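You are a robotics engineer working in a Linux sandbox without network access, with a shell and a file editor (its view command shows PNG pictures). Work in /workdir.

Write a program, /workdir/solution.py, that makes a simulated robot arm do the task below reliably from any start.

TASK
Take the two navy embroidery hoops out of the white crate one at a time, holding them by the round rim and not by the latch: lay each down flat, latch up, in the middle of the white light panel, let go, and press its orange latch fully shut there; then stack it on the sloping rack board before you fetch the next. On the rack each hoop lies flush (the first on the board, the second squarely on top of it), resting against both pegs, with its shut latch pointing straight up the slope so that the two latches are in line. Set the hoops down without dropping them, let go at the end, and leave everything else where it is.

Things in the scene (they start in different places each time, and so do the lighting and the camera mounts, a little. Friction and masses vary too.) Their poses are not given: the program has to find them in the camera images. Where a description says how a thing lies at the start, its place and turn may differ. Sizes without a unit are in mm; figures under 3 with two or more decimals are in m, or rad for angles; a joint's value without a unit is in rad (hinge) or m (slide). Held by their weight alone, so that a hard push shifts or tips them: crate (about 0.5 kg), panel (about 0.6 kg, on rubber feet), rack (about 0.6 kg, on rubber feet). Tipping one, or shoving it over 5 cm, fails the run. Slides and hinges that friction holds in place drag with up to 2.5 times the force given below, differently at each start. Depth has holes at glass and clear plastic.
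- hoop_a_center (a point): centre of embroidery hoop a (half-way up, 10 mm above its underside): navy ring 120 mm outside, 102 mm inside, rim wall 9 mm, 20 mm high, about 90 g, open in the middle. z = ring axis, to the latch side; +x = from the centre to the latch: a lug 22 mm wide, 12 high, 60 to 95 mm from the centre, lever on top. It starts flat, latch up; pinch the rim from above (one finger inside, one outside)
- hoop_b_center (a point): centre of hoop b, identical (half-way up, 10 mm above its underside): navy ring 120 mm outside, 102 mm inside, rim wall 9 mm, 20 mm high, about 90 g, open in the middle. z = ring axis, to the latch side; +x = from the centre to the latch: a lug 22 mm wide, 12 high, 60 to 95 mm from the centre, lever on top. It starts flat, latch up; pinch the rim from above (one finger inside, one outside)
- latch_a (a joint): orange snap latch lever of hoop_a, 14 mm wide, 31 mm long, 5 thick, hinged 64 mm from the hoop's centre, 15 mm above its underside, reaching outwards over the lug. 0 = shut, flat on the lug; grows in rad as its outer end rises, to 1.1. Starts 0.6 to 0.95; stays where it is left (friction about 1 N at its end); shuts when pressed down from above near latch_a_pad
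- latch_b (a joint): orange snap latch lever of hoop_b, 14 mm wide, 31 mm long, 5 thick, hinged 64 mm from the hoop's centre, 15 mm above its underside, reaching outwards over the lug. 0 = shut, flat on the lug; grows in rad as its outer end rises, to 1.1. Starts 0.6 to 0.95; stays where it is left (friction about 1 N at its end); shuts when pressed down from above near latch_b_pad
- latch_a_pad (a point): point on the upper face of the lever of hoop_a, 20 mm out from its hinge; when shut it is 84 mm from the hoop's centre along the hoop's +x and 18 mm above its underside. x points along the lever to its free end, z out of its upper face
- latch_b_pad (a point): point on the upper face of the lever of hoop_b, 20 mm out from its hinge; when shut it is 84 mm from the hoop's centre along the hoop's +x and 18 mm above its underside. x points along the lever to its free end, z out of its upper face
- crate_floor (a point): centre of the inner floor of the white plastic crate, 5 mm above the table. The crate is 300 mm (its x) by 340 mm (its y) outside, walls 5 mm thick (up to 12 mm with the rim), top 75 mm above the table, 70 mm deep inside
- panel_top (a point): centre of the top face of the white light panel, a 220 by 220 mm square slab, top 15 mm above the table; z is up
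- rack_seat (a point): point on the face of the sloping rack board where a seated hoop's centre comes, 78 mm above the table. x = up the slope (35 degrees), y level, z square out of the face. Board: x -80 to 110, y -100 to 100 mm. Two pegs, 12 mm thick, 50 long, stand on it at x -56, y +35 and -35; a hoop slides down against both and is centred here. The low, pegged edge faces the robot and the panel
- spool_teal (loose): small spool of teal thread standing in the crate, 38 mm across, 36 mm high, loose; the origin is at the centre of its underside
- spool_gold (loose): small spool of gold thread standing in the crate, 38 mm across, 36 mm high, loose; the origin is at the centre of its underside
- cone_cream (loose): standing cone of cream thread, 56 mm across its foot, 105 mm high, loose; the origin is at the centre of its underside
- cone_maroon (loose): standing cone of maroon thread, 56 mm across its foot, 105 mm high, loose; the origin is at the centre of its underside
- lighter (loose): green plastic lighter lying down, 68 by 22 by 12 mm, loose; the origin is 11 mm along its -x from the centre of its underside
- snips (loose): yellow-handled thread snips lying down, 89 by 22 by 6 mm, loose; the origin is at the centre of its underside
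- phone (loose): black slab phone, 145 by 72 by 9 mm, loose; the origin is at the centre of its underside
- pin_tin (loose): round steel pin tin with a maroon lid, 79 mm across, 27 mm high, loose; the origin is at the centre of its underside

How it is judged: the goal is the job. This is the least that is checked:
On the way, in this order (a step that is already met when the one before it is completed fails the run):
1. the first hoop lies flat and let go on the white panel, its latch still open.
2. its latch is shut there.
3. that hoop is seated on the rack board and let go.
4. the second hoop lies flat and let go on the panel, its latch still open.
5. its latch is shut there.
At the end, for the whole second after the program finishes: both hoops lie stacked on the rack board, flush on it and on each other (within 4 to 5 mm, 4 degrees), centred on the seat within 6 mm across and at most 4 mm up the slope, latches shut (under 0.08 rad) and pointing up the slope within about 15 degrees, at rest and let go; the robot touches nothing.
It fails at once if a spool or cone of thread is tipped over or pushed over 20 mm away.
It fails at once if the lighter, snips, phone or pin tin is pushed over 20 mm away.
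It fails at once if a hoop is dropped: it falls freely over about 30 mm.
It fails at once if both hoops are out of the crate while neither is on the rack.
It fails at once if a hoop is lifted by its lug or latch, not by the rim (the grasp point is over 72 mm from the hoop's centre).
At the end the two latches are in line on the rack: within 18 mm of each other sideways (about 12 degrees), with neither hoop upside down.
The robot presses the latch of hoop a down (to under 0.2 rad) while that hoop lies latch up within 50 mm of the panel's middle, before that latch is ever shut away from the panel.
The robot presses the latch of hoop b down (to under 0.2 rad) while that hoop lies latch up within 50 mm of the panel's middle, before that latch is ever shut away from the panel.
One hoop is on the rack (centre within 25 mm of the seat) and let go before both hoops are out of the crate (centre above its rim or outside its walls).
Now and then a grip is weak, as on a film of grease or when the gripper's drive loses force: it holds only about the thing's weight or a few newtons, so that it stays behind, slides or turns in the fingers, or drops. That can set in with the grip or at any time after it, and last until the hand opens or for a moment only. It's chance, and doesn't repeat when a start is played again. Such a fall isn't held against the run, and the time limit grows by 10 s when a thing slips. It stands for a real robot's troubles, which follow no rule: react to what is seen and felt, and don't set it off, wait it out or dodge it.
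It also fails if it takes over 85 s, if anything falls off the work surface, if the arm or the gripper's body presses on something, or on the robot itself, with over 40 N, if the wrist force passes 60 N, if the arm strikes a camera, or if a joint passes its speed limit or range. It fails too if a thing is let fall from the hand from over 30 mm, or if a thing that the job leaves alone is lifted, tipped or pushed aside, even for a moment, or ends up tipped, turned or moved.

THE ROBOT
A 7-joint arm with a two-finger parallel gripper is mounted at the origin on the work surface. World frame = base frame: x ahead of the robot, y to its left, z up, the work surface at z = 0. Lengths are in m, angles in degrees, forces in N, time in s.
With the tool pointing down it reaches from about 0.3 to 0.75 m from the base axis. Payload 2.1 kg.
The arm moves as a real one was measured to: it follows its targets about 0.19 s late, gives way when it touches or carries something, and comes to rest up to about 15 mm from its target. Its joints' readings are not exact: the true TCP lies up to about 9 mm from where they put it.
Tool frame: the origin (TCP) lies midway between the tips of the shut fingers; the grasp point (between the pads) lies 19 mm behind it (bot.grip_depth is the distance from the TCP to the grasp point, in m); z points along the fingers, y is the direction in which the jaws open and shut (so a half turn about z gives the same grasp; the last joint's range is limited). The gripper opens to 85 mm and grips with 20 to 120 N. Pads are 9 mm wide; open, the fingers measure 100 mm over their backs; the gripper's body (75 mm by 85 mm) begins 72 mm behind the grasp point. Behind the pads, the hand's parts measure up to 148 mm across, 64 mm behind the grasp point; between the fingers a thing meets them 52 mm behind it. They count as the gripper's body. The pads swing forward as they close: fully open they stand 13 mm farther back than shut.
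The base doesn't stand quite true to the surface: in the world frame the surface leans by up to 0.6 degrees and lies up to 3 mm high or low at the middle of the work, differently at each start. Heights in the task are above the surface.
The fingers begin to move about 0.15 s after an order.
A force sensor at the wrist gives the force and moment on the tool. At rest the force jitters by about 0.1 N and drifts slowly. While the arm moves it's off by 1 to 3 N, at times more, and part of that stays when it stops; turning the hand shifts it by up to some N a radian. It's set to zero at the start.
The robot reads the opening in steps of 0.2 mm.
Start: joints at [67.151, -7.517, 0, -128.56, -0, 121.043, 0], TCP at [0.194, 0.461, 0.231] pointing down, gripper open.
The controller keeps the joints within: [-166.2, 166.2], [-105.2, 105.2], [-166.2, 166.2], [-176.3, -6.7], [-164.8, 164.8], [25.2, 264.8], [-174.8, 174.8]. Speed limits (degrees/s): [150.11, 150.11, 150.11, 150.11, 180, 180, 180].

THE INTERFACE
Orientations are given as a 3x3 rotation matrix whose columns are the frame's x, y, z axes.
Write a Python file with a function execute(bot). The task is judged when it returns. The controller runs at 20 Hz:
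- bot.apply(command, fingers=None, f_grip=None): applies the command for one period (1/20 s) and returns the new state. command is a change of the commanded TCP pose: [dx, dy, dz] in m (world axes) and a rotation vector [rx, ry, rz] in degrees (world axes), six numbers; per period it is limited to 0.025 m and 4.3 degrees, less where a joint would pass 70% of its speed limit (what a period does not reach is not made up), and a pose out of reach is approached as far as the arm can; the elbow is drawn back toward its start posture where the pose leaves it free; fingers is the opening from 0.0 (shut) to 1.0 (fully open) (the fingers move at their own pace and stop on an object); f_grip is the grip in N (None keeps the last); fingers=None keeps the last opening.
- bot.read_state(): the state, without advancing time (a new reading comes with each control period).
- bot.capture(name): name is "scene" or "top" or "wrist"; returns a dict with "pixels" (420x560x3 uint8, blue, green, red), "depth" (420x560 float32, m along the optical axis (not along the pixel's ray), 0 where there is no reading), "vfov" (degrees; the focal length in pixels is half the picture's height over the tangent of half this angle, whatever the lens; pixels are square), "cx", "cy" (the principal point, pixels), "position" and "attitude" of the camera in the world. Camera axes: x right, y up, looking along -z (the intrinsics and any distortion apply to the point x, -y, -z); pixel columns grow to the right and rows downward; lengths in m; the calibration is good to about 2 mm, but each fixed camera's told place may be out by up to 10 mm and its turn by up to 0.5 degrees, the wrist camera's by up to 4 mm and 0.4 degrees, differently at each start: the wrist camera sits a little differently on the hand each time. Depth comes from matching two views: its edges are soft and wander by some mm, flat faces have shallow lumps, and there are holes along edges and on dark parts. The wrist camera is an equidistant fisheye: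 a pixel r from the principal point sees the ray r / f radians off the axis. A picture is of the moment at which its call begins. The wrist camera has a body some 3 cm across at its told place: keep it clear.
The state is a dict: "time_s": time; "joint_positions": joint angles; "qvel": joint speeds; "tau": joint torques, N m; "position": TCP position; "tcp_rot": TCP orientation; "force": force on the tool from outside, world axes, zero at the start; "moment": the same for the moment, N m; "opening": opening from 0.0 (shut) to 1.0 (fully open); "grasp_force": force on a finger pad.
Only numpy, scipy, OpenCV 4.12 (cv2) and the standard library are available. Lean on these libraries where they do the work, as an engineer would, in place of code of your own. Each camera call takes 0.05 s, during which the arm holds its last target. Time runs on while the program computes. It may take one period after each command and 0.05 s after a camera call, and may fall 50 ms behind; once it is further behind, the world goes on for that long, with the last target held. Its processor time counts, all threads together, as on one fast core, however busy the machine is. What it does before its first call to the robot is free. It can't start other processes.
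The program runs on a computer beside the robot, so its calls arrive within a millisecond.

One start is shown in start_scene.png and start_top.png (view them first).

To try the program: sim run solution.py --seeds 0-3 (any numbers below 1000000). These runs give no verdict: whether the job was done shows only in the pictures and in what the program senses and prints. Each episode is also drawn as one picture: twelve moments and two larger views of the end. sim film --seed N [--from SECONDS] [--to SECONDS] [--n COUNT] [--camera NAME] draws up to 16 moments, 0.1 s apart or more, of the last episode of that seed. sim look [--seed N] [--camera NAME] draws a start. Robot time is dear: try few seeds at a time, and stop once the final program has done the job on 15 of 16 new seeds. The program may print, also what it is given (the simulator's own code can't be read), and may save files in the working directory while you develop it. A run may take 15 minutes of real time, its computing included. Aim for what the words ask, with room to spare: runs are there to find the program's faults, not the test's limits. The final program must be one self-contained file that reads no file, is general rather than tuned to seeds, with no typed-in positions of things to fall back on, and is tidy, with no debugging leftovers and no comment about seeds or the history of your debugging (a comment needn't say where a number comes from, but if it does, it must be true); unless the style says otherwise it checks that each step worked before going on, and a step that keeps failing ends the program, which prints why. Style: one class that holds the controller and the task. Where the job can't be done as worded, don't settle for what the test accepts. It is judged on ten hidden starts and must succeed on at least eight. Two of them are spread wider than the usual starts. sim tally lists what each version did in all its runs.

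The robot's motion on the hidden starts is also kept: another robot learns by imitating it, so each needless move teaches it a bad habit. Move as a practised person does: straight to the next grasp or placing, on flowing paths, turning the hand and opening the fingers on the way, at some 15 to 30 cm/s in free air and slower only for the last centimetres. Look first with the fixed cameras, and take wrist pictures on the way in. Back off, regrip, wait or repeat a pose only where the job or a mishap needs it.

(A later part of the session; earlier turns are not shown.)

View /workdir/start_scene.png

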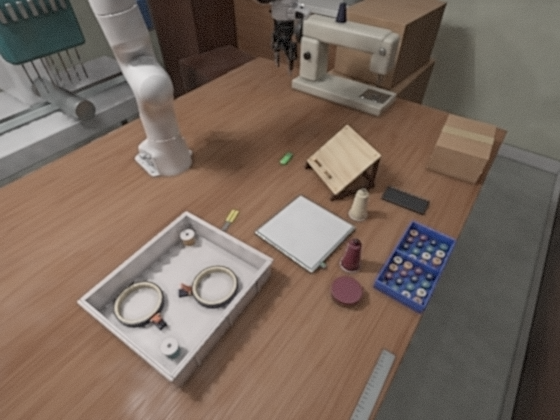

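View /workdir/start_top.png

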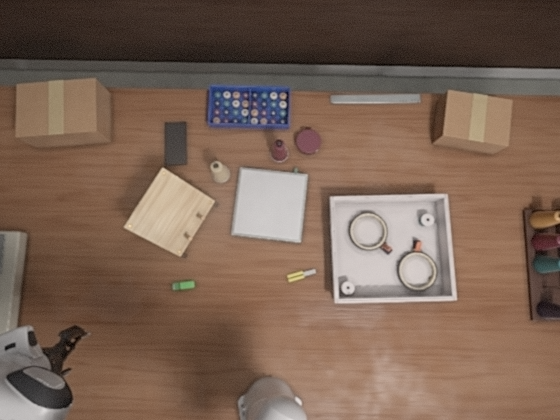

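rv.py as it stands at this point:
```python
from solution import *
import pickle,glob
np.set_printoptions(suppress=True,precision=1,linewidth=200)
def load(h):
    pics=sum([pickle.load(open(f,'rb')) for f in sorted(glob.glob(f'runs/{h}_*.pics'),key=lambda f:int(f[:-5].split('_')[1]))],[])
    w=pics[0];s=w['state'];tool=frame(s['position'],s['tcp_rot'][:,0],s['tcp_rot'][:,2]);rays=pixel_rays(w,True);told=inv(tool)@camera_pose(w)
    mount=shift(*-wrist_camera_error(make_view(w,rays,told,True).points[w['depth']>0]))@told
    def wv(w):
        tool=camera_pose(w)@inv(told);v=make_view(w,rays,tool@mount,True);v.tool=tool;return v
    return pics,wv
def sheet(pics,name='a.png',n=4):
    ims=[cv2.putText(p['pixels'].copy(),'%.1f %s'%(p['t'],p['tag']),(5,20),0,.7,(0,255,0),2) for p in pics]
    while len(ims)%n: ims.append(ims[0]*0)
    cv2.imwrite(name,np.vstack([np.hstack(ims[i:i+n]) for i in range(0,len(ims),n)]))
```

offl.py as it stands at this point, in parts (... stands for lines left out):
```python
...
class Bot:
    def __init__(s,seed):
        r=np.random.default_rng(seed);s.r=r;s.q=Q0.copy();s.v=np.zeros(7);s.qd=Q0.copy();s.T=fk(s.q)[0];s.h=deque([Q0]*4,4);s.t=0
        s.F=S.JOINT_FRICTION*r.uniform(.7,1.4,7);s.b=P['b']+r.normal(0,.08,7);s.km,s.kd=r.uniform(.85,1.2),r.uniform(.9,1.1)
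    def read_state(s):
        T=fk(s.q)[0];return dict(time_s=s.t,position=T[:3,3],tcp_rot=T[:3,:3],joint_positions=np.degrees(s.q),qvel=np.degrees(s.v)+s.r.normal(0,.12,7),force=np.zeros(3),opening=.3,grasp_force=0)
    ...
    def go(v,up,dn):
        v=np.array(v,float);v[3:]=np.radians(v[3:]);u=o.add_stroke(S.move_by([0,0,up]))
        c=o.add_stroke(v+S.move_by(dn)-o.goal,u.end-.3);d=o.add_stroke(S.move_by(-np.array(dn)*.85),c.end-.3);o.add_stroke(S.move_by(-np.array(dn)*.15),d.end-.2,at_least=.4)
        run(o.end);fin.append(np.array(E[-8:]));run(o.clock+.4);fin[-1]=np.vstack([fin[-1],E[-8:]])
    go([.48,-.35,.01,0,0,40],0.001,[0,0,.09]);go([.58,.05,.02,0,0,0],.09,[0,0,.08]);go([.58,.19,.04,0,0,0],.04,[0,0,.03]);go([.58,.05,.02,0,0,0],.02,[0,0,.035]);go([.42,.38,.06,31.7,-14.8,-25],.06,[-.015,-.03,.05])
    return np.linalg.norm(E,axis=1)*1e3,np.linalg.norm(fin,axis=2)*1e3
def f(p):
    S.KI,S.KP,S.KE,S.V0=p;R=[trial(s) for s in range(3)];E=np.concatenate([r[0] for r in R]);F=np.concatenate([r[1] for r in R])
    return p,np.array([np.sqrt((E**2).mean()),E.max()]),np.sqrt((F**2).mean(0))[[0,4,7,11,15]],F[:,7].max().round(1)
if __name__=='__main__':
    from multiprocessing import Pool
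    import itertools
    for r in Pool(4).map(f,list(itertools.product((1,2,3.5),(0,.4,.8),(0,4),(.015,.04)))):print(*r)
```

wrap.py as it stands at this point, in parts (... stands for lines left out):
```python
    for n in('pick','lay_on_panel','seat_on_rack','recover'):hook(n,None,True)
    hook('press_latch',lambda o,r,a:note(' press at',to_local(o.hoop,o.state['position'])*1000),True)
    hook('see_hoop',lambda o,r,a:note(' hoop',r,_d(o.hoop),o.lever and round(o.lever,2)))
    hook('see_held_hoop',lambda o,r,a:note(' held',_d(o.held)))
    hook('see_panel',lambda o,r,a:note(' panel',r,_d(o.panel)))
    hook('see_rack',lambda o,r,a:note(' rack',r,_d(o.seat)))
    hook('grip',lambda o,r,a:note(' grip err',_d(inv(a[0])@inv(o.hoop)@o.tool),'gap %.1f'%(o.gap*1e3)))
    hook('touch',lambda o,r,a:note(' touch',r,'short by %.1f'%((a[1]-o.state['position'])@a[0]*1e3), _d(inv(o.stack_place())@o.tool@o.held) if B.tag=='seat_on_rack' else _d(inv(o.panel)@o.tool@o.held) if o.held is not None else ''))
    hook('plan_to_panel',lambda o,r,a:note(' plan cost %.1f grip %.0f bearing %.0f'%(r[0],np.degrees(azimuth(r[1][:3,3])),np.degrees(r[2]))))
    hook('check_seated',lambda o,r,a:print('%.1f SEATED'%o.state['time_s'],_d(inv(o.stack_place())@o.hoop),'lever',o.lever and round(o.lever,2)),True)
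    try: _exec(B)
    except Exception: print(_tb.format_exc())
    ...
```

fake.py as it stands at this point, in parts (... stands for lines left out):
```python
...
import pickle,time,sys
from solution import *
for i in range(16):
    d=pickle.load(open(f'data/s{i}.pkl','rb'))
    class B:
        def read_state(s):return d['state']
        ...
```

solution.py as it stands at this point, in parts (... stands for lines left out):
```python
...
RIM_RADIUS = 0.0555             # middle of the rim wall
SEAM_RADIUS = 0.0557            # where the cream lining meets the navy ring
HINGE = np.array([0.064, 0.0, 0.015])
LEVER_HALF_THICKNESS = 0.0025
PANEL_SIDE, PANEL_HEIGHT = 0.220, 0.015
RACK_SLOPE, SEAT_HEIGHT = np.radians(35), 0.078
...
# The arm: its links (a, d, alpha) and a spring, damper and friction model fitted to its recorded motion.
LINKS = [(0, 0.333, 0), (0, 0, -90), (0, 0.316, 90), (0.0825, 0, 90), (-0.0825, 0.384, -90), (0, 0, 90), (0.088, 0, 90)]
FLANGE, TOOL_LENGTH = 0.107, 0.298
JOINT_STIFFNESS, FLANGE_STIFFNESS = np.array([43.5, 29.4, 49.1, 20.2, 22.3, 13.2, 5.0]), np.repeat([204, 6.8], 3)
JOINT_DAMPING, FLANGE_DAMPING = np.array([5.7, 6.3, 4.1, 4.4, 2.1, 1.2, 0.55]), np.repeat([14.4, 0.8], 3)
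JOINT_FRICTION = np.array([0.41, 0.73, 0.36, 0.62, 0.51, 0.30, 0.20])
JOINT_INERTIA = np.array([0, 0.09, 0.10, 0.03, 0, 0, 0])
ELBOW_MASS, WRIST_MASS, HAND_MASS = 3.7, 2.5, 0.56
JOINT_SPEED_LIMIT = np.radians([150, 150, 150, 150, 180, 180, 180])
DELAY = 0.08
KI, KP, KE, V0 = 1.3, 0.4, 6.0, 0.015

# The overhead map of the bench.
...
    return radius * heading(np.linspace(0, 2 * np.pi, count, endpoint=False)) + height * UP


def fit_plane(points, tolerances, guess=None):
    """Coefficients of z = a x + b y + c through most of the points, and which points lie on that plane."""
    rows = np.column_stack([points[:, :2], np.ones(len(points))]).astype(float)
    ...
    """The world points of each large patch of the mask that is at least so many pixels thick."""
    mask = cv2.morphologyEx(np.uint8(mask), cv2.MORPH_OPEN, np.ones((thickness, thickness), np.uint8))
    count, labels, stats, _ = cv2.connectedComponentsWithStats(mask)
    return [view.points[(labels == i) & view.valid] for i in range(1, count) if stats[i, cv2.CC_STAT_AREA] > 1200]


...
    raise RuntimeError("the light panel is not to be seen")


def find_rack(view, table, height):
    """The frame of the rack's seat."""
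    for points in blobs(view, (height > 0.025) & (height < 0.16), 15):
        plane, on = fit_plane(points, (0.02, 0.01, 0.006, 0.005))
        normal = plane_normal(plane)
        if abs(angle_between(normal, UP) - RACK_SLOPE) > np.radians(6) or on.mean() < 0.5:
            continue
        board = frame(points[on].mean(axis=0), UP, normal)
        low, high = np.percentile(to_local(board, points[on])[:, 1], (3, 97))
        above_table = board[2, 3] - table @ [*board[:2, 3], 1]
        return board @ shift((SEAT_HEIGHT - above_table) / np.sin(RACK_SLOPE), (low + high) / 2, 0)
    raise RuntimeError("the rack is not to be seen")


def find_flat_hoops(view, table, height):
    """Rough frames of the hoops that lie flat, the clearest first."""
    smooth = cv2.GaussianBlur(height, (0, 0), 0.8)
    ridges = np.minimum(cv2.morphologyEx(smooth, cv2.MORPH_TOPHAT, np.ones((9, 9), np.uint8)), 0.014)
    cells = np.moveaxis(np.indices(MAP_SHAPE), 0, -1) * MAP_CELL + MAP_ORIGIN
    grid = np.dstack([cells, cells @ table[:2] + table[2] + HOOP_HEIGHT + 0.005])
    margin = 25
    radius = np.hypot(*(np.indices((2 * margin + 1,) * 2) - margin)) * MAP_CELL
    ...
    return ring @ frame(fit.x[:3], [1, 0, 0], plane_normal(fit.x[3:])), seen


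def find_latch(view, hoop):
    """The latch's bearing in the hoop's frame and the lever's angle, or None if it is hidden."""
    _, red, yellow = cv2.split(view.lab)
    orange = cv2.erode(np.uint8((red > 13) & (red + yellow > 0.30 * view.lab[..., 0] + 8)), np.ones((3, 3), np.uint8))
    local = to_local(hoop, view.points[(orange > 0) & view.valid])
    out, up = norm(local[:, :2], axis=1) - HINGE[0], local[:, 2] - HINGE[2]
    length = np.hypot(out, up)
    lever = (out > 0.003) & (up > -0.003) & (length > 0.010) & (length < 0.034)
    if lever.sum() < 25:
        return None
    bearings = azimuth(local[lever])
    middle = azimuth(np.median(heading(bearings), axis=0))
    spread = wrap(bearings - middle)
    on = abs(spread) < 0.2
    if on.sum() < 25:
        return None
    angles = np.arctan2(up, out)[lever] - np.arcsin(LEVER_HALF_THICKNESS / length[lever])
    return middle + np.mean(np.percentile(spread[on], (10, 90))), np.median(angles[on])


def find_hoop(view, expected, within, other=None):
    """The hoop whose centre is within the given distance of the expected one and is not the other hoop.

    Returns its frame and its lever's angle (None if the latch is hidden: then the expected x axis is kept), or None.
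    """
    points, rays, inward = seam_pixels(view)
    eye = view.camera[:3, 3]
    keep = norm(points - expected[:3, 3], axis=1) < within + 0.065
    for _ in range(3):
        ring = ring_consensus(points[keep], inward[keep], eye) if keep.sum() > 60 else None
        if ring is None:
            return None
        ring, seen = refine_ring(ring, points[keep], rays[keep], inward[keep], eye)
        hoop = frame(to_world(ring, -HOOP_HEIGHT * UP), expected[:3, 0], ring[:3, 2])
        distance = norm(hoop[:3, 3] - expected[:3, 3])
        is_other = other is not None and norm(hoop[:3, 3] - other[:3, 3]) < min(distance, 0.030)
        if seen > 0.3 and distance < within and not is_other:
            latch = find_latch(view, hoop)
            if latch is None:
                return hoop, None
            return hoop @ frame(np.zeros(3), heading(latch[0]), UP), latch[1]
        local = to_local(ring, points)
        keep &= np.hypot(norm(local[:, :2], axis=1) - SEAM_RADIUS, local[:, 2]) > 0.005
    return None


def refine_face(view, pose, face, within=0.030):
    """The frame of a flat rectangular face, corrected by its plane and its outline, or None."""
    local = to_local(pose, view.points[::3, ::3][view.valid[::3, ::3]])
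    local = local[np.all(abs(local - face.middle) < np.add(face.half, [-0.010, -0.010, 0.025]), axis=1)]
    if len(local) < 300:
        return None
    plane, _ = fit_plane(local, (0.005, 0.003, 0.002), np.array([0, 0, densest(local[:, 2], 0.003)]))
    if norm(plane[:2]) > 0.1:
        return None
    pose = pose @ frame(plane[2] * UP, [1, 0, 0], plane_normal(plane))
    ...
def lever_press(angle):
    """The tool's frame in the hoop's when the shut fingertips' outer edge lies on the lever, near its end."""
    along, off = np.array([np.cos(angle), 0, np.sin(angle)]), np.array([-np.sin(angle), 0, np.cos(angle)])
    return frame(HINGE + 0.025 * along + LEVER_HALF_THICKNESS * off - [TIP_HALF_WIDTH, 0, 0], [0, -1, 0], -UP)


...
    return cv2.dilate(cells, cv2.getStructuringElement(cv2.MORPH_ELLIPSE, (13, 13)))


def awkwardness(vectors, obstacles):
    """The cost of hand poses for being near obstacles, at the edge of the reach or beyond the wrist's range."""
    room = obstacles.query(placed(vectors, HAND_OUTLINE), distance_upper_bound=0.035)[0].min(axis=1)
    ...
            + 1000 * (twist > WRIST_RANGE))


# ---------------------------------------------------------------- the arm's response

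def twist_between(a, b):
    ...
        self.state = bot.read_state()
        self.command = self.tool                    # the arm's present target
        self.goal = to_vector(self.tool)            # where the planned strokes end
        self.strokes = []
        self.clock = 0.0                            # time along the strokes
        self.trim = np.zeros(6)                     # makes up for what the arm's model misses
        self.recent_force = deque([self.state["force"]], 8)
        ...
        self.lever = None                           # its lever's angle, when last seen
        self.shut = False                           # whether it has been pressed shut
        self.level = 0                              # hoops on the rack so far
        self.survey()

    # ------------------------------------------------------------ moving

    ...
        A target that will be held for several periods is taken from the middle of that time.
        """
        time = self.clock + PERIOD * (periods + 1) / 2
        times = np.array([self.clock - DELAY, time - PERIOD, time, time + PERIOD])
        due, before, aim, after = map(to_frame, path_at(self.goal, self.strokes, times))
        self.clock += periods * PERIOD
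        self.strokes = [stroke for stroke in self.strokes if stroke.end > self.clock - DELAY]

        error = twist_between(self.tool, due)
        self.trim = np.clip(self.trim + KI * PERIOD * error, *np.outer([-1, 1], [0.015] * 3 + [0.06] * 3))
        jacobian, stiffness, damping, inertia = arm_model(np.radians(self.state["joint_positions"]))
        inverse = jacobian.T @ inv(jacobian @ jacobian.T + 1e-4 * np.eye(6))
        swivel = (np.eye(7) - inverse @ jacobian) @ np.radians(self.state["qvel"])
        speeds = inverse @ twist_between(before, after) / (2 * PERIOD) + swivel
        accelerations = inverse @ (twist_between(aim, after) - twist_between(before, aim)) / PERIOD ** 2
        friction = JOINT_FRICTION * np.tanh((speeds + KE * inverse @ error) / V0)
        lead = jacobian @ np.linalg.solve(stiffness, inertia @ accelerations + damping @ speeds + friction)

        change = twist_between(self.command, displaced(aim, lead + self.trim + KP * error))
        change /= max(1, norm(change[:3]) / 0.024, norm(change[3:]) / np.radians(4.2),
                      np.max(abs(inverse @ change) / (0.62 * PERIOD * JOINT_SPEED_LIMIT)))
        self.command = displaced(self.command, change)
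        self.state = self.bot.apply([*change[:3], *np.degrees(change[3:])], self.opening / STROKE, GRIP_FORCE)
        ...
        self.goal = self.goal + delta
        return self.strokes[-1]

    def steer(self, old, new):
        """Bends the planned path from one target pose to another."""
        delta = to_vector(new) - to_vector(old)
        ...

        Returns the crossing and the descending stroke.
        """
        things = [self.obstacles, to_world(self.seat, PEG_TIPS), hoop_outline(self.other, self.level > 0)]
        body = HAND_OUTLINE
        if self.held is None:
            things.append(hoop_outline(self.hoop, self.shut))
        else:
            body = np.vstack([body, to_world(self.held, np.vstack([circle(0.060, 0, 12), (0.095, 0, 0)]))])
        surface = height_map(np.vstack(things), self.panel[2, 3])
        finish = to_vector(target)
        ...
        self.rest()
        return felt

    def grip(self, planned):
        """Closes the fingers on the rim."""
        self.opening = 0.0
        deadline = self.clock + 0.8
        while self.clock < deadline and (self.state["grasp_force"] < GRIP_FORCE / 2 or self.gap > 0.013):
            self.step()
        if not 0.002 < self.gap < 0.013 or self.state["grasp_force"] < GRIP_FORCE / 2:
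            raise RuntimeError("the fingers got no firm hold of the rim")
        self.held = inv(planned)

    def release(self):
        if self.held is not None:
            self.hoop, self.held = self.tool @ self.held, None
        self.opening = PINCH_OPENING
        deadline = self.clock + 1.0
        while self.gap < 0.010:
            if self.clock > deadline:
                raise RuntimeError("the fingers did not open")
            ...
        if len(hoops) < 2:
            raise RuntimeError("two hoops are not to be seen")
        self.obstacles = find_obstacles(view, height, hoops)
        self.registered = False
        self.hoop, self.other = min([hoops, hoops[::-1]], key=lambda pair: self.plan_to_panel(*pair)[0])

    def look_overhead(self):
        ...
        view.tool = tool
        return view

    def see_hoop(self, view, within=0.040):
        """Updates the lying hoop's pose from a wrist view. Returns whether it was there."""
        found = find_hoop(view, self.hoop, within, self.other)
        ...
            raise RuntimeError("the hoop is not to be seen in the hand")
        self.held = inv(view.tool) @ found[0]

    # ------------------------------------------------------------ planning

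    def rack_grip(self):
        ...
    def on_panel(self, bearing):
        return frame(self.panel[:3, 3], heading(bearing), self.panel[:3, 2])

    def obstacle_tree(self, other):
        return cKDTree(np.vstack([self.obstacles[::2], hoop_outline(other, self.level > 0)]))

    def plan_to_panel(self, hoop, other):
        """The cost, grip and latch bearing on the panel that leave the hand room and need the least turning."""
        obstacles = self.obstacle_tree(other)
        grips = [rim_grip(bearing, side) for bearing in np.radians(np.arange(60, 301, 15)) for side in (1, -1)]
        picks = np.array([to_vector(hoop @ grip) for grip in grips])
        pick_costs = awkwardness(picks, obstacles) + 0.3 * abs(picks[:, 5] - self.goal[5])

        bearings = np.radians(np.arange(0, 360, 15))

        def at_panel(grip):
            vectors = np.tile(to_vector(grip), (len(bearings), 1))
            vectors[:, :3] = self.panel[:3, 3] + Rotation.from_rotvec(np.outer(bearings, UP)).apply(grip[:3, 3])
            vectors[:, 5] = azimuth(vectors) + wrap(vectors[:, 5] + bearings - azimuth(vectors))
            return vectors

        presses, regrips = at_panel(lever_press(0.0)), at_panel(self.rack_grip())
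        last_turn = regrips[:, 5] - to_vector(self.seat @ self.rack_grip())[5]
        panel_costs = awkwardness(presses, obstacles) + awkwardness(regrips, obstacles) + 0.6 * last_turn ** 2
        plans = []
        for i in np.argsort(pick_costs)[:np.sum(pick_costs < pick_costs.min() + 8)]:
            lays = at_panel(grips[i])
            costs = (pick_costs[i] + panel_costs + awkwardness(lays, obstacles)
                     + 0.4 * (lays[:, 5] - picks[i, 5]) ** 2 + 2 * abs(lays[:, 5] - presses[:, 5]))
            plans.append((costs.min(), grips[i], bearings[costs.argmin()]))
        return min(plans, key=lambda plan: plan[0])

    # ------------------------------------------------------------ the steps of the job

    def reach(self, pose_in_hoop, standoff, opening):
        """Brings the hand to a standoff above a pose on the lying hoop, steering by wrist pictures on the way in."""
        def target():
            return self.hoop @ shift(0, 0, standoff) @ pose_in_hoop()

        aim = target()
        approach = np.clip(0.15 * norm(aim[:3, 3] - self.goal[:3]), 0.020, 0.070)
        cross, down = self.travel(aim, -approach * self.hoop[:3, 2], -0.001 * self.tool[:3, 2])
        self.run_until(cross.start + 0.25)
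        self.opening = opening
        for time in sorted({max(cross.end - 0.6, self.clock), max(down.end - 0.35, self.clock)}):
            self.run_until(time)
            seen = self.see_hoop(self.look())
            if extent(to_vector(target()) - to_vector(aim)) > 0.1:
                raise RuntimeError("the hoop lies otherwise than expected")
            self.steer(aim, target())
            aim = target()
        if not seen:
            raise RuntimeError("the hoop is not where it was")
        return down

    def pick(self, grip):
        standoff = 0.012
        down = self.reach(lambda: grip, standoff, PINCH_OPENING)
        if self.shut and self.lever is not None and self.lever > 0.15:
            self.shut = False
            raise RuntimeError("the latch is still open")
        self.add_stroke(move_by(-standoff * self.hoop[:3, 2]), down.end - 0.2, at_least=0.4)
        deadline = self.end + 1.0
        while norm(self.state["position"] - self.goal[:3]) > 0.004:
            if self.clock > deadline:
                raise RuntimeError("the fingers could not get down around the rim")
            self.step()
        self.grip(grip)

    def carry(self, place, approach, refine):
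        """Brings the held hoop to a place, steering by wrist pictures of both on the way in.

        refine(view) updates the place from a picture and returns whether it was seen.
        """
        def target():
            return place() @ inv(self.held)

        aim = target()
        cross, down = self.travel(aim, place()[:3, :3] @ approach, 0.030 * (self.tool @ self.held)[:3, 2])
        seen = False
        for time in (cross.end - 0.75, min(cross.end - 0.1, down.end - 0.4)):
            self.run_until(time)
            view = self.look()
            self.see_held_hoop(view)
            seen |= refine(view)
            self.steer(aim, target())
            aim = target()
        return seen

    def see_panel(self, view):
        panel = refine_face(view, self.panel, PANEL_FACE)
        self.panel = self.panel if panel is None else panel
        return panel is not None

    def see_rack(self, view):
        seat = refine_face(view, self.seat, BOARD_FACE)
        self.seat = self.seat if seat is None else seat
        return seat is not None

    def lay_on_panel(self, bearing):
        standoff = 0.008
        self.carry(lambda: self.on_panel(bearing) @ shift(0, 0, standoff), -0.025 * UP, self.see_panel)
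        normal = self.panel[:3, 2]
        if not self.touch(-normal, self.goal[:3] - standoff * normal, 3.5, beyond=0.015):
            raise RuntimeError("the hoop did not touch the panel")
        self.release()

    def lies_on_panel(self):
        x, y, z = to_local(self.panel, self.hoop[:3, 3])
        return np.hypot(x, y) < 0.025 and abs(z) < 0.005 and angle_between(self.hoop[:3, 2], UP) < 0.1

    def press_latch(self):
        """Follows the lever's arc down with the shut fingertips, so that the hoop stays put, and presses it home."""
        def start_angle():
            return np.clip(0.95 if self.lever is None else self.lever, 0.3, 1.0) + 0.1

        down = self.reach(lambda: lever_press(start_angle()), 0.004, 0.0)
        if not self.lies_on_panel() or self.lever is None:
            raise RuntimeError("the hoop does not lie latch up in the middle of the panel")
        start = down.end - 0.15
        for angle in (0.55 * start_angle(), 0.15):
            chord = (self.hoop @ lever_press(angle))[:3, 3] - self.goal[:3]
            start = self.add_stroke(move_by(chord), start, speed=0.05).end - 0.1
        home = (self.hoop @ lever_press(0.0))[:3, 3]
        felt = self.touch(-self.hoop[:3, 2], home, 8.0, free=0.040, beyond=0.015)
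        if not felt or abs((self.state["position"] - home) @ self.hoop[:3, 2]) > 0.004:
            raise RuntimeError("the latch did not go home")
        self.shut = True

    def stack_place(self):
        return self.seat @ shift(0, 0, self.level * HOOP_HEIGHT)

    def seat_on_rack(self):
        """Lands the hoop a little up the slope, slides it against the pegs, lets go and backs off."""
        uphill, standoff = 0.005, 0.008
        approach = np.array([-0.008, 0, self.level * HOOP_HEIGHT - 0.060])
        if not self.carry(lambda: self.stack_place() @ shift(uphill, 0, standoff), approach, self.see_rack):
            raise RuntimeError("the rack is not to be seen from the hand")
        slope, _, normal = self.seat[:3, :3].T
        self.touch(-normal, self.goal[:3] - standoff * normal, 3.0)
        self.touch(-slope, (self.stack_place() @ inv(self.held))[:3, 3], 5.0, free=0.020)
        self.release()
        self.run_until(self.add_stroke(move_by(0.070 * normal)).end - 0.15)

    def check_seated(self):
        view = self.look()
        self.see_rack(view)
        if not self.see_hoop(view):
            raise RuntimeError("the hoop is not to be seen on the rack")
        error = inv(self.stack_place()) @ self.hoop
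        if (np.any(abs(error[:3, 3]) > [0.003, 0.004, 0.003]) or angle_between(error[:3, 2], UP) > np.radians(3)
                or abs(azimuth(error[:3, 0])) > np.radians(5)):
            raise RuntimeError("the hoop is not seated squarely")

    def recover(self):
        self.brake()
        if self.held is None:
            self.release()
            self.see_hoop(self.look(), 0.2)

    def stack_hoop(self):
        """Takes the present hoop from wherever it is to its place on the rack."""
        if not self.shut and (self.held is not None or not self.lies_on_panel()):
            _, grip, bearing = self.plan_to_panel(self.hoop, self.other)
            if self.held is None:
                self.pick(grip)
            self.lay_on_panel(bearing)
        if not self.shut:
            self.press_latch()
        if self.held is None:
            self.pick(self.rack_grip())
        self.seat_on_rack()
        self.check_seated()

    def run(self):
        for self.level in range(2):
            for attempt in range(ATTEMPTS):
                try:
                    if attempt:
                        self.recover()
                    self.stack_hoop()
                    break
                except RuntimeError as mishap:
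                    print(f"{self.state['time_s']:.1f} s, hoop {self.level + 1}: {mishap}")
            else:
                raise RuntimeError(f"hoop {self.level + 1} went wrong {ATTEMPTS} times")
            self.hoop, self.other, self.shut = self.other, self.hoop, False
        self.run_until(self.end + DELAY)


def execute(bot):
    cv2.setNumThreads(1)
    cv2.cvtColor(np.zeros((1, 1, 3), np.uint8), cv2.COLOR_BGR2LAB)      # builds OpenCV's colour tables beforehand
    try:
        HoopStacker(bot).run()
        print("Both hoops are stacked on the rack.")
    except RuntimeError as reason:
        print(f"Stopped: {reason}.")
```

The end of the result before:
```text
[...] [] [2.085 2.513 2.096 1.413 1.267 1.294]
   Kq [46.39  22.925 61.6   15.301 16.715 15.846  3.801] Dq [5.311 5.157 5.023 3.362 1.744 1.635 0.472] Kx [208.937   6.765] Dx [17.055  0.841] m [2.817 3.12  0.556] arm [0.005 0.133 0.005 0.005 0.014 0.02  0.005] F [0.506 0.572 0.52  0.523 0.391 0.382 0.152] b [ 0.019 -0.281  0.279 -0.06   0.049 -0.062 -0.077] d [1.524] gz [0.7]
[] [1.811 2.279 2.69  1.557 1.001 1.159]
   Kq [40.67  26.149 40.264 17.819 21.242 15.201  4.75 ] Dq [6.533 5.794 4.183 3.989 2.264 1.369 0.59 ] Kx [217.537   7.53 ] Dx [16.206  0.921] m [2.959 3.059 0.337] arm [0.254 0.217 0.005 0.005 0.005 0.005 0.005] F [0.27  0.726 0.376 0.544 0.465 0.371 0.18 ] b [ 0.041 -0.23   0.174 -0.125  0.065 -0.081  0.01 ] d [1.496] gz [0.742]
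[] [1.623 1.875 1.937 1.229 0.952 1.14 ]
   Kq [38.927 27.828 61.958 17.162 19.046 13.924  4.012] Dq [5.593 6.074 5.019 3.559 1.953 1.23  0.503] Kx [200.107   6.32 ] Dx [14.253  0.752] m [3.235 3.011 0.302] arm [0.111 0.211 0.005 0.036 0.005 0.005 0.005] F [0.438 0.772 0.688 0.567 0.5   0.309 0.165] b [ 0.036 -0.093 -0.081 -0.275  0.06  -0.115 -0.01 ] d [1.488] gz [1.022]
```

```bash
cd /workdir; python3 - <<'E'
s=open('solution.py').read()
def rep(a,b,n=1):
    global s
    assert s.count(a)>=1,a
    s=s.replace(a,b)
a=s.index('JOINT_STIFFNESS, F');b=s.index('JOINT_SPEED_LIMIT =')
s=s[:a]+'''JOINT_STIFFNESS, FLANGE_STIFFNESS = np.array([45, 31, 55, 19, 23, 14, 4.5]), np.repeat([212, 7.0], 3)
JOINT_DAMPING, FLANGE_DAMPING = np.array([6.3, 6.6, 5.1, 4.1, 2.3, 1.3, 0.54]), np.repeat([15.5, 0.85], 3)
JOINT_FRICTION = np.array([0.45, 0.81, 0.45, 0.62, 0.55, 0.32, 0.18])
JOINT_INERTIA = np.array([0.08, 0.30, 0, 0.03, 0, 0, 0])
JOINT_SAG, HAND_SAG = np.array([0.08, -0.13, -0.06, -0.31, 0.07, -0.10, -0.02]), 1.1
ELBOW_MASS, WRIST_MASS, HAND_MASS = 2.7, 2.7, 0.64
'''+s[b:]
rep("DELAY = 0.08\nKI, KP, KE, V0 = 1.3, 0.4, 6.0, 0.015","DELAY = 0.075\nKI, KP, KE, V0, KD, KF = 1.3, 0.4, 6.0, 0.015, 0, 1")
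rep('''        times = np.array([self.clock - DELAY, time - PERIOD, time, time + PERIOD])
        due, before, aim, after = map(to_frame, path_at(self.goal, self.strokes, times))
''','''        times = np.add.outer([self.clock - DELAY, time], [-PERIOD, 0, PERIOD]).ravel()
        last_due, due, next_due, before, aim, after = map(to_frame, path_at(self.goal, self.strokes, times))
''')
rep("stroke.end > self.clock - DELAY]","stroke.end > self.clock - DELAY - PERIOD]")
a=s.index("        jacobian, stiffness, damping, inertia = arm");b=s.index("        change = twist_between(self.command")
s=s[:a]+'''        jacobian, stiffness, damping, inertia = arm_model(np.radians(self.state["joint_positions"]))
        inverse = jacobian.T @ inv(jacobian @ jacobian.T + 1e-4 * np.eye(6))
        qvel = np.radians(self.state["qvel"])
        error += KD * (twist_between(last_due, next_due) / (2 * PERIOD) - jacobian @ qvel)
        speeds = qvel + inverse @ (twist_between(before, after) / (2 * PERIOD) - jacobian @ qvel)
        accelerations = inverse @ (twist_between(aim, after) - twist_between(before, aim)) / PERIOD ** 2
        torques = (inertia @ accelerations + damping @ speeds + JOINT_SAG + HAND_SAG * jacobian[2]
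                   + KF*JOINT_FRICTION * np.tanh((speeds + KE * inverse @ error) / V0))
        lead = jacobian @ np.linalg.solve(stiffness, torques)

'''+s[b:]
open('solution.py','w').write(s)
s=open('offl.py').read()
rep("S.KI,S.KP,S.KE,S.V0=p","S.KI,S.KP,S.KE,S.V0,S.KD=p")
rep("itertools.product((1,2,3.5),(0,.4,.8),(0,4),(.015,.04))","itertools.product((1,2),(.3,.6,1),(3,8),(.015,.03),(0,.1,.2))")
rep("print(*r)","print(*r) if r[1][0]<2.45 or r[0][4]==0 and r[0][1]==.3 else 0")
rep("uniform(.7,1.4,7)","uniform(.65,1.35,7)")
rep("        run(o.end);","        for t in(c.end-.6,d.end-.35):\n            run(t);o.step(2);o.state=b.apply(np.zeros(6))\n        run(o.end);")
open('offl.py','w').write(s)
E
OMP_NUM_THREADS=1 python3 offl.py
```

```text
(1, 0.3, 3, 0.015, 0) [2.6 8.1] [3.2 2.9 2.5 2.  1.7] 5.2
(1, 0.3, 3, 0.015, 0.1) [2.4 7.6] [2.6 2.4 2.  1.8 1.5] 3.8
(1, 0.3, 3, 0.015, 0.2) [2.3 7.1] [2.2 2.1 1.7 1.6 1.4] 3.2
(1, 0.3, 3, 0.03, 0) [2.7 8.1] [3.3 2.9 2.5 2.  2. ] 5.2
(1, 0.3, 3, 0.03, 0.2) [2.4 7. ] [2.2 2.2 1.7 1.8 1.7] 3.1
(1, 0.3, 8, 0.015, 0) [2.5 8. ] [3.  2.7 2.3 1.5 1.6] 4.6
(1, 0.3, 8, 0.015, 0.1) [2.3 7.5] [2.4 2.2 1.6 1.1 1.4] 2.2
(1, 0.3, 8, 0.015, 0.2) [2.4 7. ] [2.2 2.1 1.6 1.5 1.8] 3.0
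(1, 0.3, 8, 0.03, 0) [2.6 8.1] [3.1 2.7 2.1 1.6 1.6] 4.6
(1, 0.3, 8, 0.03, 0.1) [2.3 7.5] [2.5 2.2 1.6 1.2 1.4] 2.1
(1, 0.3, 8, 0.03, 0.2) [2.4 6.4] [2.2 2.1 1.5 1.6 2. ] 3.0
(1, 0.6, 3, 0.015, 0.1) [2.1 6.6] [2.  2.1 1.6 1.8 1.1] 2.5
(1, 0.6, 3, 0.03, 0.1) [2.2 6.5] [2.1 2.3 1.6 1.7 1.3] 2.7
(1, 0.6, 8, 0.015, 0.1) [2.1 6.4] [1.9 2.1 1.3 1.5 1.3] 2.1
(1, 0.6, 8, 0.03, 0.1) [2.1 6.4] [1.9 2.  1.3 1.4 1. ] 2.1
(2, 0.3, 3, 0.015, 0) [2.7 8.2] [3.8 3.3 2.8 2.  1.9] 6.4
(2, 0.3, 3, 0.015, 0.1) [2.4 7.7] [3.  2.7 2.2 1.9 1.6] 4.5
(2, 0.3, 3, 0.015, 0.2) [2.3 7.3] [2.5 2.3 1.9 1.5 1.4] 3.6
(2, 0.3, 3, 0.03, 0) [2.8 8.3] [3.8 3.3 2.8 2.2 2.2] 6.3
(2, 0.3, 3, 0.03, 0.2) [2.4 7.2] [2.5 2.5 1.9 1.7 1.6] 3.6
(2, 0.3, 8, 0.015, 0) [2.7 8.2] [3.5 3.1 2.7 1.7 1.9] 5.8
(2, 0.3, 8, 0.015, 0.1) [2.3 7.7] [2.8 2.4 1.7 1.2 1.5] 2.5
(2, 0.3, 8, 0.015, 0.2) [2.4 6.7] [2.5 2.3 1.6 1.6 1.9] 2.8
(2, 0.3, 8, 0.03, 0) [2.7 8.3] [3.6 3.1 2.6 1.6 1.8] 5.8
(2, 0.3, 8, 0.03, 0.1) [2.4 7.7] [2.8 2.5 1.7 1.2 1.4] 2.4
(2, 0.3, 8, 0.03, 0.2) [2.4 6.8] [2.5 2.3 1.5 1.5 2.1] 2.9
(2, 0.6, 3, 0.015, 0.1) [2.1 6.8] [2.3 2.4 1.7 1.8 1.1] 3.1
(2, 0.6, 3, 0.03, 0.1) [2.2 6.8] [2.3 2.5 1.8 1.7 1.3] 3.2
(2, 0.6, 8, 0.015, 0.1) [2.1 6.6] [2.1 2.2 1.4 1.3 1.2] 2.2
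(2, 0.6, 8, 0.03, 0.1) [2.1 6.8] [2.1 2.1 1.4 1.3 1. ] 2.3
```

```bash
cd /workdir; python3 - <<'E'
s=open('solution.py').read()
def rep(a,b,n=1):
    global s
    assert s.count(a)>=1,a
    s=s.replace(a,b)
def between(a,b,new):
    global s
    i=s.index(a);j=s.index(b,i);s=s[:i]+new+s[j:]
rep("KI, KP, KE, V0, KD, KF = 1.3, 0.4, 6.0, 0.015, 0, 1\n","""
# Path following: feedback gains, and how readily friction is pushed through to take out an error.
GAIN_P, GAIN_I, ERROR_LOOKAHEAD = 0.45, 1.3, 0.1
CATCH_UP_RATE, SLIDING_SPEED = 6.0, 0.025
""")
rep("KI * PERIOD","GAIN_I * PERIOD");rep("KD * (","ERROR_LOOKAHEAD * (");rep("KF*","");rep("KE * inverse @ error) / V0","CATCH_UP_RATE * inverse @ error) / SLIDING_SPEED");rep("KP * error","GAIN_P * error")
rep("LEVER_HALF_THICKNESS = 0.0025","LEVER_FACE = 0.003              # from the hinge up to the lever's upper face")
rep("LEVER_HALF_THICKNESS * off","LEVER_FACE * off")
between("def find_rack(","def find_flat_hoops",'''def find_rack(view, table, height):
    """The frame of the rack's seat."""
    weight = cv2.GaussianBlur(np.float32(view.valid), (0, 0), 2.5)[..., None] + 1e-6
    smooth = cv2.GaussianBlur(view.points * view.valid[..., None], (0, 0), 2.5) / weight
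    normals = unit(np.cross(np.gradient(smooth, axis=0), np.gradient(smooth, axis=1)))
    raised = (height > 0.028) & (height < 0.16)
    sloping = abs(np.arccos(np.minimum(abs(normals[..., 2]), 1)) - RACK_SLOPE) < np.radians(13)
    for points in blobs(view, raised & sloping, 9):
        plane, on = fit_plane(points, (0.010, 0.006, 0.005))
        if abs(angle_between(plane_normal(plane), UP) - RACK_SLOPE) > np.radians(6) or on.mean() < 0.7:
            continue
        board = frame(points[on].mean(axis=0), UP, plane_normal(plane))
        local = to_local(board, view.points[raised & view.valid])
        low, high = np.percentile(local[np.all(abs(local) < [0.060, 0.130, 0.005], axis=1), 1], (3, 97))
        above_table = board[2, 3] - table @ [*board[:2, 3], 1]
        return board @ shift((SEAT_HEIGHT - above_table) / np.sin(RACK_SLOPE), (low + high) / 2, 0)
    raise RuntimeError("the rack is not to be seen")


''')
rep("cv2.CC_STAT_AREA] > 1200","cv2.CC_STAT_AREA] > 800")
between("def find_latch(","def refine_face",'''def find_latch(view, hoop):
    """The latch's bearing in the hoop's frame and the lever's angle, or None if it is hidden."""
    offset = view.points - np.float32(hoop[:3, 3])
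    near = view.valid & (np.einsum("ijk,ijk->ij", offset, offset) < 0.105 ** 2)
    local = to_local(hoop, view.points[near])
    _, red, yellow = view.lab[near].T
    radius, bearings = norm(local[:, :2], axis=1), azimuth(local)
    out, up = radius - HINGE[0], local[:, 2] - HINGE[2]
    orange = np.zeros(near.shape, np.uint8)
    orange[near] = (red > 7) & (red > 0.4 * yellow) & (yellow > 6) & (out > 0) & (up > -0.004) & (np.hypot(out, up) < 0.035)
    lever = (cv2.erode(orange, np.ones((3, 3), np.uint8))[near] > 0) & (np.hypot(out, up) > 0.010)
    if not lever.any():
        return None
    spread = wrap(bearings - (middle := azimuth(np.median(heading(bearings[lever]), axis=0))))
    lever &= abs(spread) < 0.2
    pixel = norm(hoop[:3, 3] - view.camera[:3, 3]) / view.focal
    if lever.sum() * pixel ** 2 < 50e-6:
        return None
    # The rim beside the hinge is the best reference for the lever's height.
    rim = (abs(spread) < 0.4) & (abs(radius - RIM_RADIUS) < 0.002) & (abs(local[:, 2] - HOOP_HEIGHT) < 0.003)
    out, up = out[lever], up[lever] - (np.median(local[rim, 2]) - HOOP_HEIGHT if rim.any() else 0)
    angle = np.median(np.arctan2(up, out) - np.arcsin(LEVER_FACE / np.hypot(out, up)))
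    return middle + np.mean(np.percentile(spread[lever], (10, 90))), angle


def find_hoop(view, expected, within, other):
    """The hoop nearest to the expected one, within the given distance of it, that is not the other hoop.

    Returns its frame and its lever's angle (None if the latch is hidden: then the expected x axis is kept), or None.
    """
    points, rays, inward = seam_pixels(view)
    eye = view.camera[:3, 3]
    keep = norm(points - expected[:3, 3], axis=1) < within + 0.065
    nearest = None
    for _ in range(3):
        ring = ring_consensus(points[keep], inward[keep], eye) if keep.sum() > 60 else None
        if ring is None:
            break
        ring, seen = refine_ring(ring, points[keep], rays[keep], inward[keep], eye)
        hoop = frame(to_world(ring, -HOOP_HEIGHT * UP), expected[:3, 0], ring[:3, 2])
        distance = norm(hoop[:3, 3] - expected[:3, 3])
        if seen > 0.3 and distance < within and norm(hoop[:3, 3] - other[:3, 3]) > 0.014:
            nearest, within = hoop, distance
        if within < 0.030:
            break
        local = to_local(ring, points)
        keep &= np.hypot(norm(local[:, :2], axis=1) - SEAM_RADIUS, local[:, 2]) > 0.005
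    if nearest is None:
        return None
    bearing, lever = find_latch(view, nearest) or (0.0, None)
    return nearest @ frame(np.zeros(3), heading(bearing), UP), lever


''')
between("def awkwardness(","# ---------------------------------------------------------------- the arm's response",'''def awkwardness(vectors, obstacles, floor):
    """The cost of hand poses for being near obstacles, under the floor, hard to reach or beyond the wrist's range."""
    hand = placed(vectors, HAND_OUTLINE)
    room = obstacles.query(hand, distance_upper_bound=0.035)[0].min(axis=1)
    reach, twist = norm(vectors[:, :2], axis=1), abs(azimuth(vectors) - vectors[:, 5])
    return ((np.maximum(0.035 - room, 0) / 0.008) ** 3 + 100 * (hand[..., 2].min(axis=1) < floor)
            + (np.maximum(abs(reach - 0.53) - 0.18, 0) / 0.02) ** 2 + 1000 * (twist > WRIST_RANGE))


def lowest_point(hoop):
    return to_world(hoop, HOOP_UNDERSIDE)[:, 2].min()


''')
rep("def fit_plane(","""HOOP_UNDERSIDE = np.vstack([circle(0.060, 0, 16), (0.095, 0, 0)])


def fit_plane(""")
rep("to_world(self.held, np.vstack([circle(0.060, 0, 12), (0.095, 0, 0)]))","to_world(self.held, HOOP_UNDERSIDE)")
between("    def grip(self, planned):","    def release(",'''    def grip(self, planned):
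        """Closes the fingers on the rim, and anew if the grip feels weak."""
        for _ in range(3):
            self.opening = 0.0
            deadline = self.clock + 0.6
            while self.clock < deadline:
                self.step()
                if self.state["grasp_force"] > GRIP_FORCE / 2 and 0.002 < self.gap < 0.013:
                    self.held = inv(planned)
                    return
            if not 0.002 < self.gap < 0.013:
                break
            self.release()
        raise RuntimeError("the fingers got no firm hold of the rim")

''')
rep("        self.survey()\n","        self.registered = False                     # whether the layout has been lined up with the hand's view\n        self.panel, self.seat, self.obstacles = None, None, None\n        self.survey()\n")
rep("        self.registered = False\n","")
rep("        self.strokes = []\n        self.clock","        self.home = self.tool\n        self.strokes = []\n        self.clock")
between("    def see_hoop(","    # ------------------------------------------------------------ planning",'''    def see_hoop(self, view, within=0.050):
        """Updates the lying hoop's pose from a wrist view. Returns whether it was there."""
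        found = find_hoop(view, self.hoop, within, self.other)
        if found is None:
            return False
        if not self.registered:
            # The overhead camera's error is much the same all over the bench.
            offset = found[0][:3, 3] - self.hoop[:3, 3]
            self.obstacles, self.registered = self.obstacles + offset, True
            self.other, self.panel, self.seat = (shift(*offset) @ pose for pose in (self.other, self.panel, self.seat))
        self.hoop, self.lever = found
        return True

    def see_held_hoop(self, view):
        """Updates the hoop's pose in the hand from a wrist view. Returns whether it was there."""
        found = find_hoop(view, view.tool @ self.held, 0.080, self.other)
        if found is None or abs(norm(to_local(found[0], view.tool[:3, 3])[:2]) - RIM_RADIUS) > 0.020:
            return False
        self.held = inv(view.tool) @ found[0]
        return True

    def see_panel(self, view):
        panel = refine_face(view, self.panel, PANEL_FACE)
        self.panel = self.panel if panel is None else panel
        return panel is not None

    def see_rack(self, view):
        seat = refine_face(view, self.seat, BOARD_FACE)
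        self.seat = self.seat if seat is None else seat
        return seat is not None

''')
between("    def obstacle_tree(","    def plan_to_panel",'''    def stack_place(self):
        return self.seat @ shift(0, 0, self.level * HOOP_HEIGHT)

    def lies_on_panel(self):
        x, y, z = to_local(self.panel, self.hoop[:3, 3])
        return np.hypot(x, y) < 0.025 and abs(z) < 0.005 and angle_between(self.hoop[:3, 2], UP) < 0.1

    def lies_on_stack(self):
        error = inv(self.stack_place()) @ self.hoop
        return (np.all(abs(error[:3, 3]) < [0.003, 0.004, 0.003]) and angle_between(error[:3, 2], UP) < np.radians(3)
                and self.lever is not None and abs(azimuth(error[:3, 0])) < np.radians(5))

    def fixtures(self, other):
        return np.vstack([self.obstacles, to_world(self.seat, PEG_TIPS), hoop_outline(other, self.level > 0)])

    def obstacles_around(self, hoop, other):
        """A search tree of what stands higher than the hoop's underside."""
        points = self.fixtures(other)
        return cKDTree(points[to_local(hoop, points)[:, 2] > 0.012], balanced_tree=False)

    def needs_laying(self):
        """Whether the hoop must be laid on the panel, to shut its latch or to be gripped afresh for the rack."""
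        if self.held is not None:
            return not self.shut or norm(twist_between(self.held, inv(self.rack_grip()))[3:]) > np.radians(15)
        if not self.shut and not self.lies_on_panel():
            return True
        regrip = to_vector(self.hoop @ self.rack_grip())[None]
        return awkwardness(regrip, self.obstacles_around(self.hoop, self.other), lowest_point(self.hoop))[0] > 30

''')
between("    def plan_to_panel","def execute",'''    def plan_to_panel(self, hoop, other):
        """The cost, grip and latch bearing on the panel that leave the hand room and need the least turning."""
        if self.held is None:
            grips = [rim_grip(bearing, side) for bearing in np.radians(np.arange(60, 301, 15)) for side in (1, -1)]
            picks = np.array([to_vector(hoop @ grip) for grip in grips])
            pick_costs = (awkwardness(picks, self.obstacles_around(hoop, other), lowest_point(hoop))
                          + 0.3 * abs(picks[:, 5] - self.goal[5]))
        else:
            grips, picks, pick_costs = [inv(self.held)], self.goal[None], np.zeros(1)

        bearings = np.radians(np.arange(0, 360, 15))
        spin = Rotation.from_rotvec(np.outer(bearings, UP))
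        obstacles = self.obstacles_around(self.panel, other)

        def at_panel(grip):
            """The hand's yaw and awkwardness for each bearing of the latch."""
            vector = to_vector(grip)
            positions, tilts = self.panel[:3, 3] + spin.apply(vector[:3]), spin.apply(vector[3:] * [1, 1, 0])
            yaws = azimuth(positions) + wrap(vector[5] + bearings - azimuth(positions))
            return yaws, awkwardness(np.column_stack([positions, tilts[:, :2], yaws]), obstacles, -np.inf)

        (_, press_costs), (regrip_yaws, regrip_costs) = at_panel(lever_press(0.0)), at_panel(self.rack_grip())
        later_costs = press_costs + regrip_costs + 0.6 * (regrip_yaws - to_vector(self.seat @ self.rack_grip())[5]) ** 2
        plans = []
        for i in np.flatnonzero(pick_costs < pick_costs.min() + 8):
            yaws, lay_costs = at_panel(grips[i])
            turning = 0.4 * (yaws - picks[i, 5]) ** 2 + 2 * abs(yaws - regrip_yaws)
            costs = pick_costs[i] + lay_costs + later_costs + turning
            plans.append((costs.min(), grips[i], bearings[costs.argmin()]))
        return min(plans, key=lambda plan: plan[0])

    # ------------------------------------------------------------ the steps of the job

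    def reach(self, pose_in_hoop, standoff, opening):
        """Brings the hand to a standoff above a pose on the lying hoop, steering by wrist pictures on the way in."""
        def target():
            return self.hoop @ shift(0, 0, standoff) @ pose_in_hoop()

        aim = target()
        approach = np.clip(0.15 * norm(aim[:3, 3] - self.goal[:3]), 0.020, 0.070)
        cross, down = self.travel(aim, -approach * self.hoop[:3, 2], -0.001 * self.tool[:3, 2])
        self.run_until(cross.start + 0.25)
        self.opening = opening
        seen = False
        for time in (cross.end - 0.65, down.end - 0.4):
            self.run_until(time)
            seen |= self.see_hoop(self.look())
            aim = self.steer(aim, target(), "the hoop lies otherwise than expected")
        if not seen:
            raise RuntimeError("the hoop is not where it was")
        return down

    def pick(self, grip):
        standoff = 0.014
        down = self.reach(lambda: grip, standoff, PINCH_OPENING)
        self.check_latch()
        self.add_stroke(move_by(-standoff * self.hoop[:3, 2]), down.end - 0.2, at_least=0.45)
        deadline = self.end + 1.0
        while norm(self.state["position"] - self.goal[:3]) > 0.004:
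            if self.clock > deadline:
                raise RuntimeError("the fingers could not get down around the rim")
            self.step()
        self.grip(grip)

    def check_latch(self):
        if self.shut and self.lever is not None and self.lever > 0.1:
            self.shut = False
            raise RuntimeError("the latch is still open")

    def carry(self, target, approach, see_place):
        """Brings the held hoop to the hand pose target(), steering by wrist pictures of hoop and place on the way in.

        Returns whether the place was seen.
        """
        aim = target()
        cross, down = self.travel(aim, approach, -0.030 * self.tool[:3, 2])
        seen = False
        for time in (cross.end - 0.75, min(cross.end - 0.1, down.end - 0.4)):
            self.run_until(time)
            view = self.look()
            if not self.see_held_hoop(view):
                raise RuntimeError("the hoop is not to be seen in the hand")
            seen |= see_place(view)
            aim = self.steer(aim, target(), "the hoop has turned in the fingers")
        return seen

    def lay_on_panel(self, bearing):
        standoff = 0.008

        def target():
            """The hand's pose with the hoop over the panel's middle, as flat as the hand can tilt to hold it."""
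            vector = to_vector(self.on_panel(bearing) @ inv(self.held))
            vector[3:5] /= max(1, norm(vector[3:5]) / np.radians(40))
            hoop = to_frame(vector) @ self.held
            vector[:3] += self.panel[:3, 3] + standoff * UP - [*hoop[:2, 3], lowest_point(hoop)]
            return to_frame(vector)

        self.carry(target, -0.025 * UP, self.see_panel)
        if not self.touch(-UP, self.goal[:3] - standoff * UP, 3.5, beyond=0.015):
            raise RuntimeError("the hoop did not touch the panel")
        self.release()

    def press_latch(self):
        """Follows the lever's arc down with the shut fingertips, so that the hoop stays put, and presses it home."""
        def start_angle():
            return np.clip(0.95 if self.lever is None else self.lever, 0.3, 1.0) + 0.1

        down = self.reach(lambda: lever_press(start_angle()), 0.004, 0.0)
        if not self.lies_on_panel() or self.lever is None:
            raise RuntimeError("the hoop does not lie latch up in the middle of the panel")
        start = down.end - 0.15
        for angle in (0.55 * start_angle(), 0.15):
            chord = (self.hoop @ lever_press(angle))[:3, 3] - self.goal[:3]
            start = self.add_stroke(move_by(chord), start, speed=0.05).end - 0.15
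        home = (self.hoop @ lever_press(0.0))[:3, 3]
        felt = self.touch(-self.hoop[:3, 2], home, 8.0, free=0.040, beyond=0.015)
        if not felt or abs((self.state["position"] - home) @ self.hoop[:3, 2]) > 0.005:
            raise RuntimeError("the latch did not go home")
        self.shut = True

    def seat_on_rack(self):
        """Lands the hoop a little up the slope, slides it against the pegs, lets go and checks it while backing off."""
        uphill, standoff = 0.006, 0.009
        approach = self.seat[:3, :3] @ [-0.008, 0, self.level * HOOP_HEIGHT - 0.060]
        if not self.carry(lambda: self.stack_place() @ shift(uphill, 0, standoff) @ inv(self.held), approach, self.see_rack):
            raise RuntimeError("the rack is not to be seen from the hand")
        slope, _, normal = self.seat[:3, :3].T
        self.touch(-normal, self.goal[:3] - standoff * normal, 3.0)
        self.touch(-slope, (self.stack_place() @ inv(self.held))[:3, 3], 3.0, free=0.003)
        self.release()
        self.run_until(self.add_stroke(move_by(0.070 * normal)).start + 0.3)
        view = self.look()
        self.see_rack(view)
        if not (self.see_hoop(view) and self.lies_on_stack()):
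            raise RuntimeError("the hoop is not seated squarely")
        self.check_latch()

    # ------------------------------------------------------------ mishaps

    def watch_hoop_settle(self):
        """Looks for the loose hoop from where the hand is until it lies still. Returns whether it was found."""
        for attempt in range(10):
            before = self.hoop
            if not self.see_hoop(self.look(), 0.35):
                if attempt:
                    return False
            elif attempt and extent(twist_between(before, self.hoop)) < 0.008:
                return True
        return False

    def go_to(self, pose):
        self.travel(pose, -0.001 * UP, -0.001 * self.tool[:3, 2])
        self.run_until(self.end)

    def search(self):
        """Finds the loose hoop: from where the hand is, then from high above it, then by the overhead camera."""
        if self.watch_hoop_settle():
            return
        ahead = unit(self.hoop[:3, 3] * [1, 1, 0])
        distance = np.clip(norm(self.hoop[:2, 3]) + 0.08, 0.40, 0.68)
        self.go_to(frame(distance * ahead + 0.22 * UP, ahead, -UP))
        if self.watch_hoop_settle():
            return
        self.go_to(self.home)
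        for hoop in find_flat_hoops(*self.look_overhead()):
            if norm(hoop[:2, 3] - self.other[:2, 3]) > 0.050:
                self.hoop, self.lever = hoop, None
                return
        raise RuntimeError("the hoop is nowhere to be seen")

    def recover(self):
        """Stops and finds out where the hoop is."""
        self.brake()
        if self.held is not None:
            self.see_held_hoop(self.look())
            return
        if self.gap > 0.0015:
            self.release()
        x, y, z = to_local(self.hoop, self.state["position"])
        if np.hypot(x, y) < 0.100 and -0.010 < z < 0.035:
            self.run_until(self.add_stroke(move_by(-0.040 * self.tool[:3, 2])).end - 0.1)
        self.opening = PINCH_OPENING
        self.search()

    # ------------------------------------------------------------ the job

    def stack_hoop(self):
        """Takes the present hoop from wherever it is to its place on the rack."""
        if self.shut and self.held is None and self.lies_on_stack():
            return
        if self.needs_laying():
            _, grip, bearing = self.plan_to_panel(self.hoop, self.other)
            if self.held is None:
                self.pick(grip)
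            self.lay_on_panel(bearing)
        if not self.shut:
            self.press_latch()
        if self.held is None:
            self.pick(self.rack_grip())
        self.seat_on_rack()

    def run(self):
        while self.level < 2:
            for attempt in range(ATTEMPTS):
                try:
                    if attempt:
                        self.recover()
                    self.stack_hoop()
                    break
                except RuntimeError as mishap:
                    print(f"{self.state['time_s']:.1f} s, hoop {self.level + 1}: {mishap}")
            else:
                self.brake()
                raise RuntimeError(f"hoop {self.level + 1} went wrong {ATTEMPTS} times")
            self.hoop, self.other, self.shut, self.level = self.other, self.hoop, False, self.level + 1
        self.run_until(self.end + DELAY)


''')
between("    def steer(","    def rest(",'''    def steer(self, old, new, complaint):
        """Bends the planned path from one target pose to another, if they are close. Returns the new one."""
        delta = to_vector(new) - to_vector(old)
        delta[5] = wrap(delta[5])
        if extent(delta) > 0.065:
            raise RuntimeError(complaint)
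        self.add_stroke(delta, at_least=0.4)
        return new

''')
rep('''        things = [self.obstacles, to_world(self.seat, PEG_TIPS), hoop_outline(self.other, self.level > 0)]
        body = HAND_OUTLINE
''','''        things, body = [self.fixtures(self.other)], HAND_OUTLINE
''')
open('solution.py','w').write(s)
s=open('wrap.py').read()
between("    hook('check_seated'","    try:","    hook('seat_on_rack',lambda o,r,a:print('%.1f SEATED'%o.state['time_s'],_d(inv(o.stack_place())@o.hoop),'lever',o.lever and round(o.lever,2)))\n")
rep("note(' held',_d(o.held))","note(' held',r,_d(o.held))")
open('wrap.py','w').write(s)
E
cat > t7.py <<'E'
from rv import *
import time
for i in range(16):
    d=pickle.load(open(f'data/s{i}.pkl','rb'));o=[]
    for n in('top','scene'):
        c=d[n];v=make_view(c,pixel_rays(c,False),camera_pose(c),False);tb=table_plane(v);h=heights(v,tb)
        for f in(find_rack,find_panel):
            try: r=f(v,tb,h);o.append('%s %.0f'%(r[:3,3]*1e3,np.degrees(azimuth(r[:3,0]))))
            except Exception as e:o.append(repr(e)[:30])
        o.append([round(np.degrees(azimuth(r[:3,0]))) for r in find_flat_hoops(v,tb,h)])
    print(i,*o)
for h in('d8777f','4d0b15','d8cfe6','85e24e','422642'):
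  pics,wv=load(h);o=[];T=0
  for p in pics[2:]:
    v=wv(p);t=time.time();r=find_hoop(v,v.tool,.3,shift(9,9,9));T=max(T,time.time()-t);o.append(r and (r[1] and round(float(r[1]),2),))
  print(h,'%.3f'%T,*[x and x[0] if x else 'X' for x in o])
E
OMP_NUM_THREADS=1 python3 t7.py; OMP_NUM_THREADS=1 python3 fake.py | head -3
```

```text
numpy/_core/fromnumeric.py:3860: RuntimeWarning: Mean of empty slice.
  return _methods._mean(a, axis=axis, dtype=dtype,
numpy/_core/_methods.py:144: RuntimeWarning: invalid value encountered in divide
  ret = ret.dtype.type(ret / rcount)
Traceback (most recent call last):
  File "/workdir/t7.py", line 10, in <module>
    o.append([round(np.degrees(azimuth(r[:3,0]))) for r in find_flat_hoops(v,tb,h)])
                                                           ~~~~~~~~~~~~~~~^^^^^^^^
  File "/workdir/solution.py", line 264, in find_flat_hoops
    latch = (alike[(alike @ redness).argmax()] * redness) @ bearings + 1e-6
                   ~~~~~~~~~~~~~~~~~~~~~~~~^^
ValueError: attempt to get argmax of an empty sequence
Traceback (most recent call last):
  File "/workdir/fake.py", line 14, in <module>
    t2=time.time();cr,dn=o.travel(o.hoop@g,-.02*UP);t3=time.time()
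                         ~~~~~~~~^^^^^^^^^^^^^^^^^^
TypeError: HoopStacker.travel() missing 1 required positional argument: 'lift'
```

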